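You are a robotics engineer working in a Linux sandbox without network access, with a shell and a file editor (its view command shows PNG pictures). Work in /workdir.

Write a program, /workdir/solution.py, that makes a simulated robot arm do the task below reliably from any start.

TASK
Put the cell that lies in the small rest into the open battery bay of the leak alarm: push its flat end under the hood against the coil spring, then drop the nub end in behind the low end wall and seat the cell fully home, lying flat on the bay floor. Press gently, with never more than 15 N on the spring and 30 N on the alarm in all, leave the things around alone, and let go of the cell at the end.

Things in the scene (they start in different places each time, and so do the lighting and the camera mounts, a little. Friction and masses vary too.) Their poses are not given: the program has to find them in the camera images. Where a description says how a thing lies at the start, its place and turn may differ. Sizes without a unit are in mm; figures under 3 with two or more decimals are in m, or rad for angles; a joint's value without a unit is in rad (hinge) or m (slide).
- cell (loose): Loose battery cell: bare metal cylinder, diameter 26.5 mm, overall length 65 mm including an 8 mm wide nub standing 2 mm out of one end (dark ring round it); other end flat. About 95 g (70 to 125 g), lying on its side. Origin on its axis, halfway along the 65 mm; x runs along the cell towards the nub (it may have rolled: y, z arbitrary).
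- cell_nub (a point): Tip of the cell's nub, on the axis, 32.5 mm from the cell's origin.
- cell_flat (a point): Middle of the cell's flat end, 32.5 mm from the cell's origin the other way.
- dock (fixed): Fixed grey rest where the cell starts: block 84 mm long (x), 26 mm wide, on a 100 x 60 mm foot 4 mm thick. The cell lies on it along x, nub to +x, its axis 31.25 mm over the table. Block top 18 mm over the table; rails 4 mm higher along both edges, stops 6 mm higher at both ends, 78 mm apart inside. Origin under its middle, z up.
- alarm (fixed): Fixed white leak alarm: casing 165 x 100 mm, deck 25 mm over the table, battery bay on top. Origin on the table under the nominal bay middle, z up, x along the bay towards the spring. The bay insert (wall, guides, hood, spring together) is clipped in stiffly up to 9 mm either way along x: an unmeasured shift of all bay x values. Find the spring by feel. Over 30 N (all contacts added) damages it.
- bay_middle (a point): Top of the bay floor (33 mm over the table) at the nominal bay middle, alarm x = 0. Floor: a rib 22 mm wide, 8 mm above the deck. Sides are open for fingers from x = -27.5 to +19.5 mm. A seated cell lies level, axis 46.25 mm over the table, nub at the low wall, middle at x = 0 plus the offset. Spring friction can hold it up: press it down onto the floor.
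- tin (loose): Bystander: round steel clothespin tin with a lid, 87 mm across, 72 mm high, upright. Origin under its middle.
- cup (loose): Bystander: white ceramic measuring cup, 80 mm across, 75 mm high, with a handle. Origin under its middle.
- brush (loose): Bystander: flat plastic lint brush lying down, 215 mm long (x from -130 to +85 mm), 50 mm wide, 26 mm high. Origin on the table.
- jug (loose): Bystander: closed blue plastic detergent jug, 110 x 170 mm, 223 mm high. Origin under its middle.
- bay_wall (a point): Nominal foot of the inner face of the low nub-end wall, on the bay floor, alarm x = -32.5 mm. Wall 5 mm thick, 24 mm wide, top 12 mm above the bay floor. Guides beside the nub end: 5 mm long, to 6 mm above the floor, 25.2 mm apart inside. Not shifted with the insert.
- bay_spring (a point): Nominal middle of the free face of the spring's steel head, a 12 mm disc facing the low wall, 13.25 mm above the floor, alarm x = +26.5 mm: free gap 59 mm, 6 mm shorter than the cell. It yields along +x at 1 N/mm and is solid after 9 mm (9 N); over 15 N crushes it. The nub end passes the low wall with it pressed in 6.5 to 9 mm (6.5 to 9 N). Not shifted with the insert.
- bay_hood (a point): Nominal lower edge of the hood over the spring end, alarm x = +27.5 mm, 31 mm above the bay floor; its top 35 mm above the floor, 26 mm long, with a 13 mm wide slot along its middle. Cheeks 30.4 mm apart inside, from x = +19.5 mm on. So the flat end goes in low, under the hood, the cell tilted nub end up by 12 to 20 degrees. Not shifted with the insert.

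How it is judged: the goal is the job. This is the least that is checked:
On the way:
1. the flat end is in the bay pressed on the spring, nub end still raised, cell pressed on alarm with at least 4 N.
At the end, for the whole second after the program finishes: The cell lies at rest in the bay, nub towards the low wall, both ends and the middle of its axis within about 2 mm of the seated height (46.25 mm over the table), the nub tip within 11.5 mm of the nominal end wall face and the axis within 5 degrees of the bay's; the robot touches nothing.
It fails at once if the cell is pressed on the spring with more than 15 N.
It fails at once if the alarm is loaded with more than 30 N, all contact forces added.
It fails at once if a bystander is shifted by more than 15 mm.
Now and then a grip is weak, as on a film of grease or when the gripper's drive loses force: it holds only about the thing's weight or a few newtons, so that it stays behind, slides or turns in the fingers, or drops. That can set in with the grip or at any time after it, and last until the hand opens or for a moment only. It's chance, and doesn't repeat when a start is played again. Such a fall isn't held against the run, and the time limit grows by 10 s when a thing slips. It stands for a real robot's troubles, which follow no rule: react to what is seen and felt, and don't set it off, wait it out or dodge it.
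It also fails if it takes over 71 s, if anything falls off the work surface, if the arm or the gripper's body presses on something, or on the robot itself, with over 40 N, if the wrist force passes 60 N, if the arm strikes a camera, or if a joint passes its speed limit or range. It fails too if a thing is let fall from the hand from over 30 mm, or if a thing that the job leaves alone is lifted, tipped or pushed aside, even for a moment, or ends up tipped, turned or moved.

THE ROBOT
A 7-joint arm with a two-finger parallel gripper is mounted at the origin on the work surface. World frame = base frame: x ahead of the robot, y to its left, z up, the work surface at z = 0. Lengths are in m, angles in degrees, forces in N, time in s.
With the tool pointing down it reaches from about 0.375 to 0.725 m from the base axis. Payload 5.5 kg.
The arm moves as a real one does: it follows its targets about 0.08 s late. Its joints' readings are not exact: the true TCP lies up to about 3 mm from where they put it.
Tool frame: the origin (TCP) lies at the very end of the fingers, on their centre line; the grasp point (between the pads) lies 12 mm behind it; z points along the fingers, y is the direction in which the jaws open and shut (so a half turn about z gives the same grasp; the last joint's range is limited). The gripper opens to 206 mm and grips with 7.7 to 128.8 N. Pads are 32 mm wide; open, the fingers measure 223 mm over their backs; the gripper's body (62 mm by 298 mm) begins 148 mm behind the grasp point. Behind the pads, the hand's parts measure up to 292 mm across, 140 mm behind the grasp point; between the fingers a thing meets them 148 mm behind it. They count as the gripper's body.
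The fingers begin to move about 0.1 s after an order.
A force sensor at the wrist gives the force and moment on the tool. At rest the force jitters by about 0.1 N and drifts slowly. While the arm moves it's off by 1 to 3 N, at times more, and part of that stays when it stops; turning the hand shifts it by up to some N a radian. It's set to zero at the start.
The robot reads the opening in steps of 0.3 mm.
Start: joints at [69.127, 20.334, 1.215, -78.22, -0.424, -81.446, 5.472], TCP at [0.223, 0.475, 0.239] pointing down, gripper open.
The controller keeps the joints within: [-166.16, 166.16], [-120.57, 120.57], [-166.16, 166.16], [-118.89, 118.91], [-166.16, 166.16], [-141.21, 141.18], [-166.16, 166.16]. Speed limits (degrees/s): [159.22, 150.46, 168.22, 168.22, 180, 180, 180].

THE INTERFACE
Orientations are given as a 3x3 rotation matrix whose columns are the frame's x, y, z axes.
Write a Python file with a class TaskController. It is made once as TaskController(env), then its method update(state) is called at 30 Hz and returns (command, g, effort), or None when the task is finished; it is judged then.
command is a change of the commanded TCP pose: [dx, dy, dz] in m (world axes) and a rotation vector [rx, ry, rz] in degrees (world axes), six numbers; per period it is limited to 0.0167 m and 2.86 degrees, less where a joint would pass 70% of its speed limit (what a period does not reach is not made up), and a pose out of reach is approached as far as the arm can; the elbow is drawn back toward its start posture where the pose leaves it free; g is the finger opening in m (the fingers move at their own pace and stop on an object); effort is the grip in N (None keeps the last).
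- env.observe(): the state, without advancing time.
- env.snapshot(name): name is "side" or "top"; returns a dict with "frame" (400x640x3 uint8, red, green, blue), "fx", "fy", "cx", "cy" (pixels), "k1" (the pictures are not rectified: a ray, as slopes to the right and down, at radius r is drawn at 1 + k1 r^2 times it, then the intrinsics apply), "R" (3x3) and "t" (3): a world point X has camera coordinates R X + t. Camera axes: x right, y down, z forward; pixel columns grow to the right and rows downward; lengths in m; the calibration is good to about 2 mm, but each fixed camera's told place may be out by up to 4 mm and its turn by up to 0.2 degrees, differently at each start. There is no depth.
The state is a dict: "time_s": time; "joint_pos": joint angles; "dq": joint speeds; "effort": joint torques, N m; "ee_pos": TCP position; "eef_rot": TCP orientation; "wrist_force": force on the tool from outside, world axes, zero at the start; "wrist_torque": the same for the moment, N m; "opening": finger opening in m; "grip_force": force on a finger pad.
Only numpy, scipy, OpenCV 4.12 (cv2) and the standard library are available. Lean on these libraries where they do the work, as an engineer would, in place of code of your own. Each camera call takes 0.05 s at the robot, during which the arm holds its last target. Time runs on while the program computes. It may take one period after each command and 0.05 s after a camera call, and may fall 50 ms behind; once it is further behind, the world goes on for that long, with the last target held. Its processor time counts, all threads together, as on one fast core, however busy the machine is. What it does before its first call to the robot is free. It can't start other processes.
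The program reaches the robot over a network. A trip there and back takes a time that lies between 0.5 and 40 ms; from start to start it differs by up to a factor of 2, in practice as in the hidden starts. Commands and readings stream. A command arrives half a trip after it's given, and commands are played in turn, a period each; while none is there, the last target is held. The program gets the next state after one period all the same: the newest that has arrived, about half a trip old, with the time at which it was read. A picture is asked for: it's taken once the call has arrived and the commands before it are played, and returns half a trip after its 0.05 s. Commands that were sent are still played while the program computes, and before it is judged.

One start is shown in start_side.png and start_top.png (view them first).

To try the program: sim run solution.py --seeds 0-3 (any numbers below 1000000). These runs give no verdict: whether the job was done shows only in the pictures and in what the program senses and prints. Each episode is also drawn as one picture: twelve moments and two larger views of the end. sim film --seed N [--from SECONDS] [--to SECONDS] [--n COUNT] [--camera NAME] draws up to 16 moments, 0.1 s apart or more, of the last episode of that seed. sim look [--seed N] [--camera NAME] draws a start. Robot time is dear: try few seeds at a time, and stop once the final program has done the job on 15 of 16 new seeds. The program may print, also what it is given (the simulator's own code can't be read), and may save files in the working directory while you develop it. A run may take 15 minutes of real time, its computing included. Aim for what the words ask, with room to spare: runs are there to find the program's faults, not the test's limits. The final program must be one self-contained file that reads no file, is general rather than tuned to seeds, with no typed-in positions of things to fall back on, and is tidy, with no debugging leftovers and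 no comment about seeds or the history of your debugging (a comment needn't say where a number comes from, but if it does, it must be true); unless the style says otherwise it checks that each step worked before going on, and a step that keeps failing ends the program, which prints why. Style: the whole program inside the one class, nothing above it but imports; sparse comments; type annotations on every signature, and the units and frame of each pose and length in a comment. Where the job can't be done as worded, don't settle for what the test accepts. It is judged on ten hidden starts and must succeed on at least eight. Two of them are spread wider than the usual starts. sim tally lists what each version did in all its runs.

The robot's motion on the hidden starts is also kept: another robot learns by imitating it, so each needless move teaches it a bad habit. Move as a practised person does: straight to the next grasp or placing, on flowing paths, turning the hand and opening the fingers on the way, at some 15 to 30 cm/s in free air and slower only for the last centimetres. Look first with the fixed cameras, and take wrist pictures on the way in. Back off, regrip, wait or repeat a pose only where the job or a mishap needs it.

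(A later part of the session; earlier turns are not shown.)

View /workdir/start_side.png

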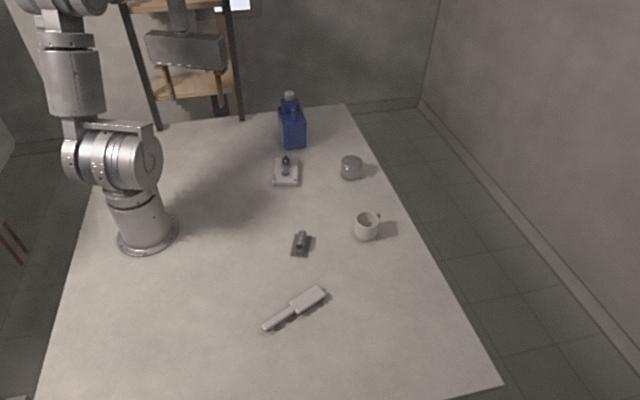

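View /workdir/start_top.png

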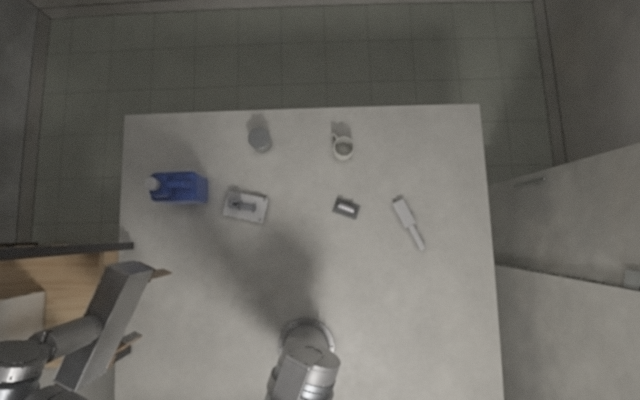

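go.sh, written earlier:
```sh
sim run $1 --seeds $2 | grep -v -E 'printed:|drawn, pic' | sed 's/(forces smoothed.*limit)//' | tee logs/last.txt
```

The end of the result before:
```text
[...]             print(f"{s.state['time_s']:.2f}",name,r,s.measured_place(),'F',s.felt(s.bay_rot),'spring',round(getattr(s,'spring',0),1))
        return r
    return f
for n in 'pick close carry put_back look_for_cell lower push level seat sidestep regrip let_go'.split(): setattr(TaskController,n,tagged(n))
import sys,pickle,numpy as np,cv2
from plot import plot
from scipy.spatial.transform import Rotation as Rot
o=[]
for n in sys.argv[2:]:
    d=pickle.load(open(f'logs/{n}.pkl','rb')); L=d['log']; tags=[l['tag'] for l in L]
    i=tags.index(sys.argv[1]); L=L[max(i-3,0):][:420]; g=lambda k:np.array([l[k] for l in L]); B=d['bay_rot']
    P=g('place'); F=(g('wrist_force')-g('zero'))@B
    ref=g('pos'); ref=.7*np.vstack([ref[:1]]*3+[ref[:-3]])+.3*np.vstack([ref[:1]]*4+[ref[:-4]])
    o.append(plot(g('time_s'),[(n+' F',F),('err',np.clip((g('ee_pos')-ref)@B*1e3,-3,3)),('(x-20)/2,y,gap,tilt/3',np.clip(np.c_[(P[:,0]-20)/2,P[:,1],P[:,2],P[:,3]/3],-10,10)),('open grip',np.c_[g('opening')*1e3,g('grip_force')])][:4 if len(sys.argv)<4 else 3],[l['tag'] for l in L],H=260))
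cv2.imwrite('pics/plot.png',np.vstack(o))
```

```bash
cd /workdir && cp solution.py dev/v15.py && bash dev/go.sh dev/wrap.py 110; bash dev/go.sh dev/wrap.py 114
```

```text
seed 110: ran (16.22 s, 0.7 s of it while the program computed)
  peaks : {'wrist_N': 11.4, 'joint_speed': 0.21}
    sight [ 2.99 -2.63] moved [ 0.16 -0.04  0.78]
    sight [ 1.68 -3.48] moved [ 0.55  0.35 -0.13]
    10.73 push done [32.09  2.04  1.89 14.93] F [-6.23 -0.68  1.88] spring 25.7
    Seated: spring at 8.0 N, floor felt -0.5 mm from the expected height.
    13.73 seat done [33.5   0.31 -0.45 -0.04] F [-8.41  0.51  7.06] spring 25.7
    log r565_461 lean 13 q4 -105.0 maxF (np.float64(13.4), 'let_go') q7 99.0 dips [] 0
1 run
seed 114: ran (16.09 s, 0.76 s of it while the program computed)
  peaks : {'wrist_N': 39.97, 'joint_speed': 0.21}
    sight [5.21 8.1 ] moved [-0.01  0.22  0.59]
    sight [1.73 5.58] moved [ 0.13 -1.27  1.09]
    11.14 push done [33.19 -0.02  2.34 14.56] F [-6.36 -0.02  0.64] spring 26.8
    Seated: spring at 8.9 N, floor felt +0.4 mm from the expected height.
    13.61 seat done [35.31 -0.85  0.38 -0.19] F [-8.02 -0.19  7.97] spring 26.8
    log r446_435 lean 13 q4 -101.0 maxF (np.float64(15.8), 'let_go') q7 63.0 dips [] 0
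1 run
```

```bash
cd /workdir && cat > dev/pk.py <<'E'
import pickle,sys,numpy as np
np.set_printoptions(precision=1,suppress=True,linewidth=200)
d=pickle.load(open(f'logs/{sys.argv[1]}.pkl','rb'));L=d['log']
F=np.array([l['wrist_force'] for l in L]);i=np.linalg.norm(F,axis=1).argmax()
print(d['cell']*1e3,d['cell_rot'][:,0],d['bay']*1e3,d['fits'])
for l in L[i-22:i+16]: print(round(l['time_s'],2),l['tag'],l['wrist_force'],l['wrist_torque']*10,l['ee_pos']*1e3,(l['pos']-l['ee_pos'])*1e3,round(l['opening']*1e3,1),round(l['grip_force'],1))
E
python3 dev/pk.py r446_435; sim film --seed 114 --from 3.5 --to 6.5 --n 12; sim tally | tail -8
```

```text
[446.9 204.5  31.2] [-0.5  0.8  0. ] [ 435.1 -271.5   33. ] [array([ 429.6, -270.1,  433.3, -262.5,  101.4,   -9.2,   -0.6,   -1. ]), array([442.4, 190.6, 448.3, 202.4, 122.3,   2.5,  -0.6,  -0.6])]
4.58 pick [-4.2 -2.5 -1.2] [-3.8 -4.3  0.7] [443.2 193.3  22.8] [ 0.6 -0.2 -0.3] 42.1 0.0
4.61 pick [-3.8 -1.7 -0. ] [-2.8 -4.7  0.5] [443.6 193.7  22.4] [ 0.3 -0.7  0.1] 42.1 0.0
4.64 close [-3.9 -1.8 -0.1] [-3.  -4.6  0.6] [443.8 193.8  22. ] [ 0.  -0.8  0.4] 42.1 0.0
4.67 close [-3.8 -1.9 -0.1] [-3.2 -4.4  0.7] [443.9 193.6  21.7] [-0.1 -0.5  0.8] 42.1 0.0
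4.71 close [-4.  -2.2 -0. ] [-3.6 -4.3  0.7] [443.9 193.2  21.4] [-0.1 -0.2  1.1] 42.1 0.0
4.74 close [-4.1 -2.3 -0.4] [-3.8 -4.4  0.8] [443.7 192.9  21.2] [0.1 0.2 1.3] 42.1 0.0
4.78 close [-4.2 -2.3 -0.7] [-3.8 -4.2  0.8] [443.6 192.7  21.1] [0.3 0.3 1.4] 41.0 0.0
4.81 close [-4.3 -2.2 -0.8] [-3.7 -4.1  0.9] [443.4 192.7  21.2] [0.4 0.3 1.3] 39.7 0.0
4.84 close [-4.2 -2.5 -0.6] [-3.5 -4.   0.7] [443.4 192.8  21.5] [0.4 0.2 1. ] 38.0 0.0
4.88 close [-3.9 -1.9 -1.7] [-2.8 -6.6  0.1] [443.5 193.   21.9] [0.3 0.1 0.6] 36.3 0.7
4.91 close [ 2.   2.7 -5.7] [  7.4 -21.1  -3. ] [444.2 193.4  22.4] [-0.2 -0.1 -0.1] 34.2 3.5
4.94 close [ 0.4  1.  -3.8] [  2.5 -15.4  -1.8] [444.9 193.8  22.8] [-0.7 -0.4 -0.6] 32.8 2.1
4.97 close [ 1.6  2.2 -6.4] [  5.5 -21.9  -2.9] [445.3 194.   23.1] [-0.9 -0.5 -1.2] 31.5 3.5
5.01 close [ 2.9  3.3 -6.9] [  8.3 -24.3  -3.6] [445.7 194.2  23.3] [-1.  -0.5 -1.6] 30.4 4.2
5.04 close [ 4.   3.9 -6.4] [ 11.7 -28.2  -4.6] [446.1 194.4  23.3] [-1.1 -0.5 -1.8] 29.4 5.0
5.08 close [ 5.4  5.4 -5. ] [ 15.5 -32.1  -5.4] [446.5 194.6  23.1] [-1.2 -0.5 -1.8] 28.4 5.9
5.11 close [ 6.2  5.3 -2.8] [ 18.  -34.6  -6.1] [446.9 194.9  23. ] [-1.4 -0.5 -1.7] 27.4 6.4
5.14 close [7.  5.5 1.4] [ 19.2 -34.9  -6.2] [447.3 195.2  22.8] [-1.4 -0.5 -1.5] 26.3 8.1
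5.17 close [5.4 3.6 6. ] [ 17.5 -30.5  -5.2] [447.4 195.3  22.7] [-1.2 -0.4 -1.1] 26.3 8.0
5.21 close [ 4.7  3.4 17.9] [ 23.9 -25.2  -4.8] [447.4 195.3  22.6] [-1.  -0.2 -0.7] 26.3 22.0
5.24 close [ 1.6  2.  34.3] [ 28.4 -10.   -2.1] [447.5 195.3  22.5] [-0.8 -0.1 -0.3] 26.3 22.0
5.28 close [ 0.5  2.3 40.6] [32.3 -6.3 -1.7] [447.5 195.3  22.4] [-0.7  0.   0.1] 26.3 22.0
5.31 carry [-0.7  1.7 42.5] [31.4 -1.4 -0.7] [447.6 195.3  22.3] [-0.7  0.1  0.6] 26.3 22.0
5.34 carry [-2.4  1.6 38.2] [28.7  1.8  0. ] [447.6 195.4  22.3] [-0.7  0.1  1.1] 26.3 22.0
5.38 carry [-3.2  1.5 27.1] [22.1  1.3  0.2] [447.7 195.4  22.4] [-0.8  0.   2.2] 26.0 22.0
5.41 carry [-1.2  1.8 10. ] [14.4 -9.9 -1.4] [447.7 195.4  22.5] [-0.8 -0.   4.1] 26.0 22.0
5.44 carry [-0.1  2.2 -3.8] [  7.4 -17.6  -2.2] [447.7 195.4  22.7] [-0.8 -0.1  6.9] 26.0 22.0
5.47 carry [  3.5   3.5 -11.4] [  6.4 -28.6  -4.3] [447.5 195.3  23.1] [-0.5 -0.5 10.6] 26.3 22.0
5.51 carry [  4.9   3.6 -12.7] [  6.5 -33.6  -5.1] [447.1 195.1  24. ] [ 0.  -1.1 15. ] 26.3 21.9
5.54 carry [-2.  -0.9 -3.5] [-2.1 -9.  -0.1] [446.1 194.7  25.7] [ 1.4 -2.  19.4] 26.0 21.9
5.58 carry [-4.4 -0.9 -4. ] [-4.2 -5.2  0.6] [444.1 193.8  28.6] [ 3.8 -3.5 23.6] 26.0 22.0
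5.61 carry [-6.1 -1.4 -4.2] [-4.4 -3.7  1. ] [442.3 192.7  32.8] [ 6.2 -5.9 27.1] 26.0 22.0
5.64 carry [-6.1 -1.1 -3.7] [-4.1 -3.5  0.9] [441.4 191.4  38.2] [ 8.1 -9.6 29.3] 26.0 22.0
5.67 carry [-5.7 -0.6 -3.3] [-3.3 -3.8  0.7] [441.3 189.9  44.7] [  9.2 -14.3  30.1] 26.0 22.0
5.71 carry [-4.9 -1.2 -2.9] [-2.4 -4.   0.8] [442.1 187.8  52.3] [  9.7 -19.6  29.1] 26.0 22.0
5.74 carry [-4.5 -0.  -1.9] [-1.8 -3.9  0.6] [443.4 184.8  60.3] [  9.7 -24.8  26.6] 26.0 22.0
5.78 carry [-4.7 -0.2 -0.7] [-1.5 -3.9  0.6] [445.4 180.8  68.5] [  9.2 -29.5  23.2] 26.0 22.0
5.81 carry [-4.7 -0.2  0.5] [-0.8 -4.1  0.6] [447.8 175.6  76.4] [  8.2 -33.4  19.3] 26.0 22.0
picture: /workdir/pics/part_3_114.png
version 9, dev/t_level.py: 3 runs, on seeds 17,27; peak wrist force 17 N, highest fall 0 mm, largest shift of a thing to be left alone 0 mm
version 10, dev/t_drop.py: 4 runs, on seeds 18,29-30; peak wrist force 36 N, highest fall 84 mm, largest shift of a thing to be left alone 0 mm
version 11, dev/t_stay.py: 1 runs, on seeds 19; peak wrist force 12 N, highest fall 0 mm, largest shift of a thing to be left alone 0 mm
version 12, dev/t_sag.py: 1 runs, on seeds 20; peak wrist force 12 N, highest fall 0 mm, largest shift of a thing to be left alone 0 mm
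version 13, dev/t_firm.py: 1 runs, on seeds 25; peak wrist force 10 N, highest fall 0 mm, largest shift of a thing to be left alone 0 mm
version 14, dev/t_rev.py: 1 runs, on seeds 13; peak wrist force 20 N, highest fall 0 mm, largest shift of a thing to be left alone 0 mm
version 15, solution.py as it stands: 16 runs, on seeds 100-115; peak wrist force 32 N, highest fall 0 mm, largest shift of a thing to be left alone 0 mm
version 16, dev/wrap.py: 2 runs, on seeds 110,114; peak wrist force 40 N, highest fall 0 mm, largest shift of a thing to be left alone 0 mm
```

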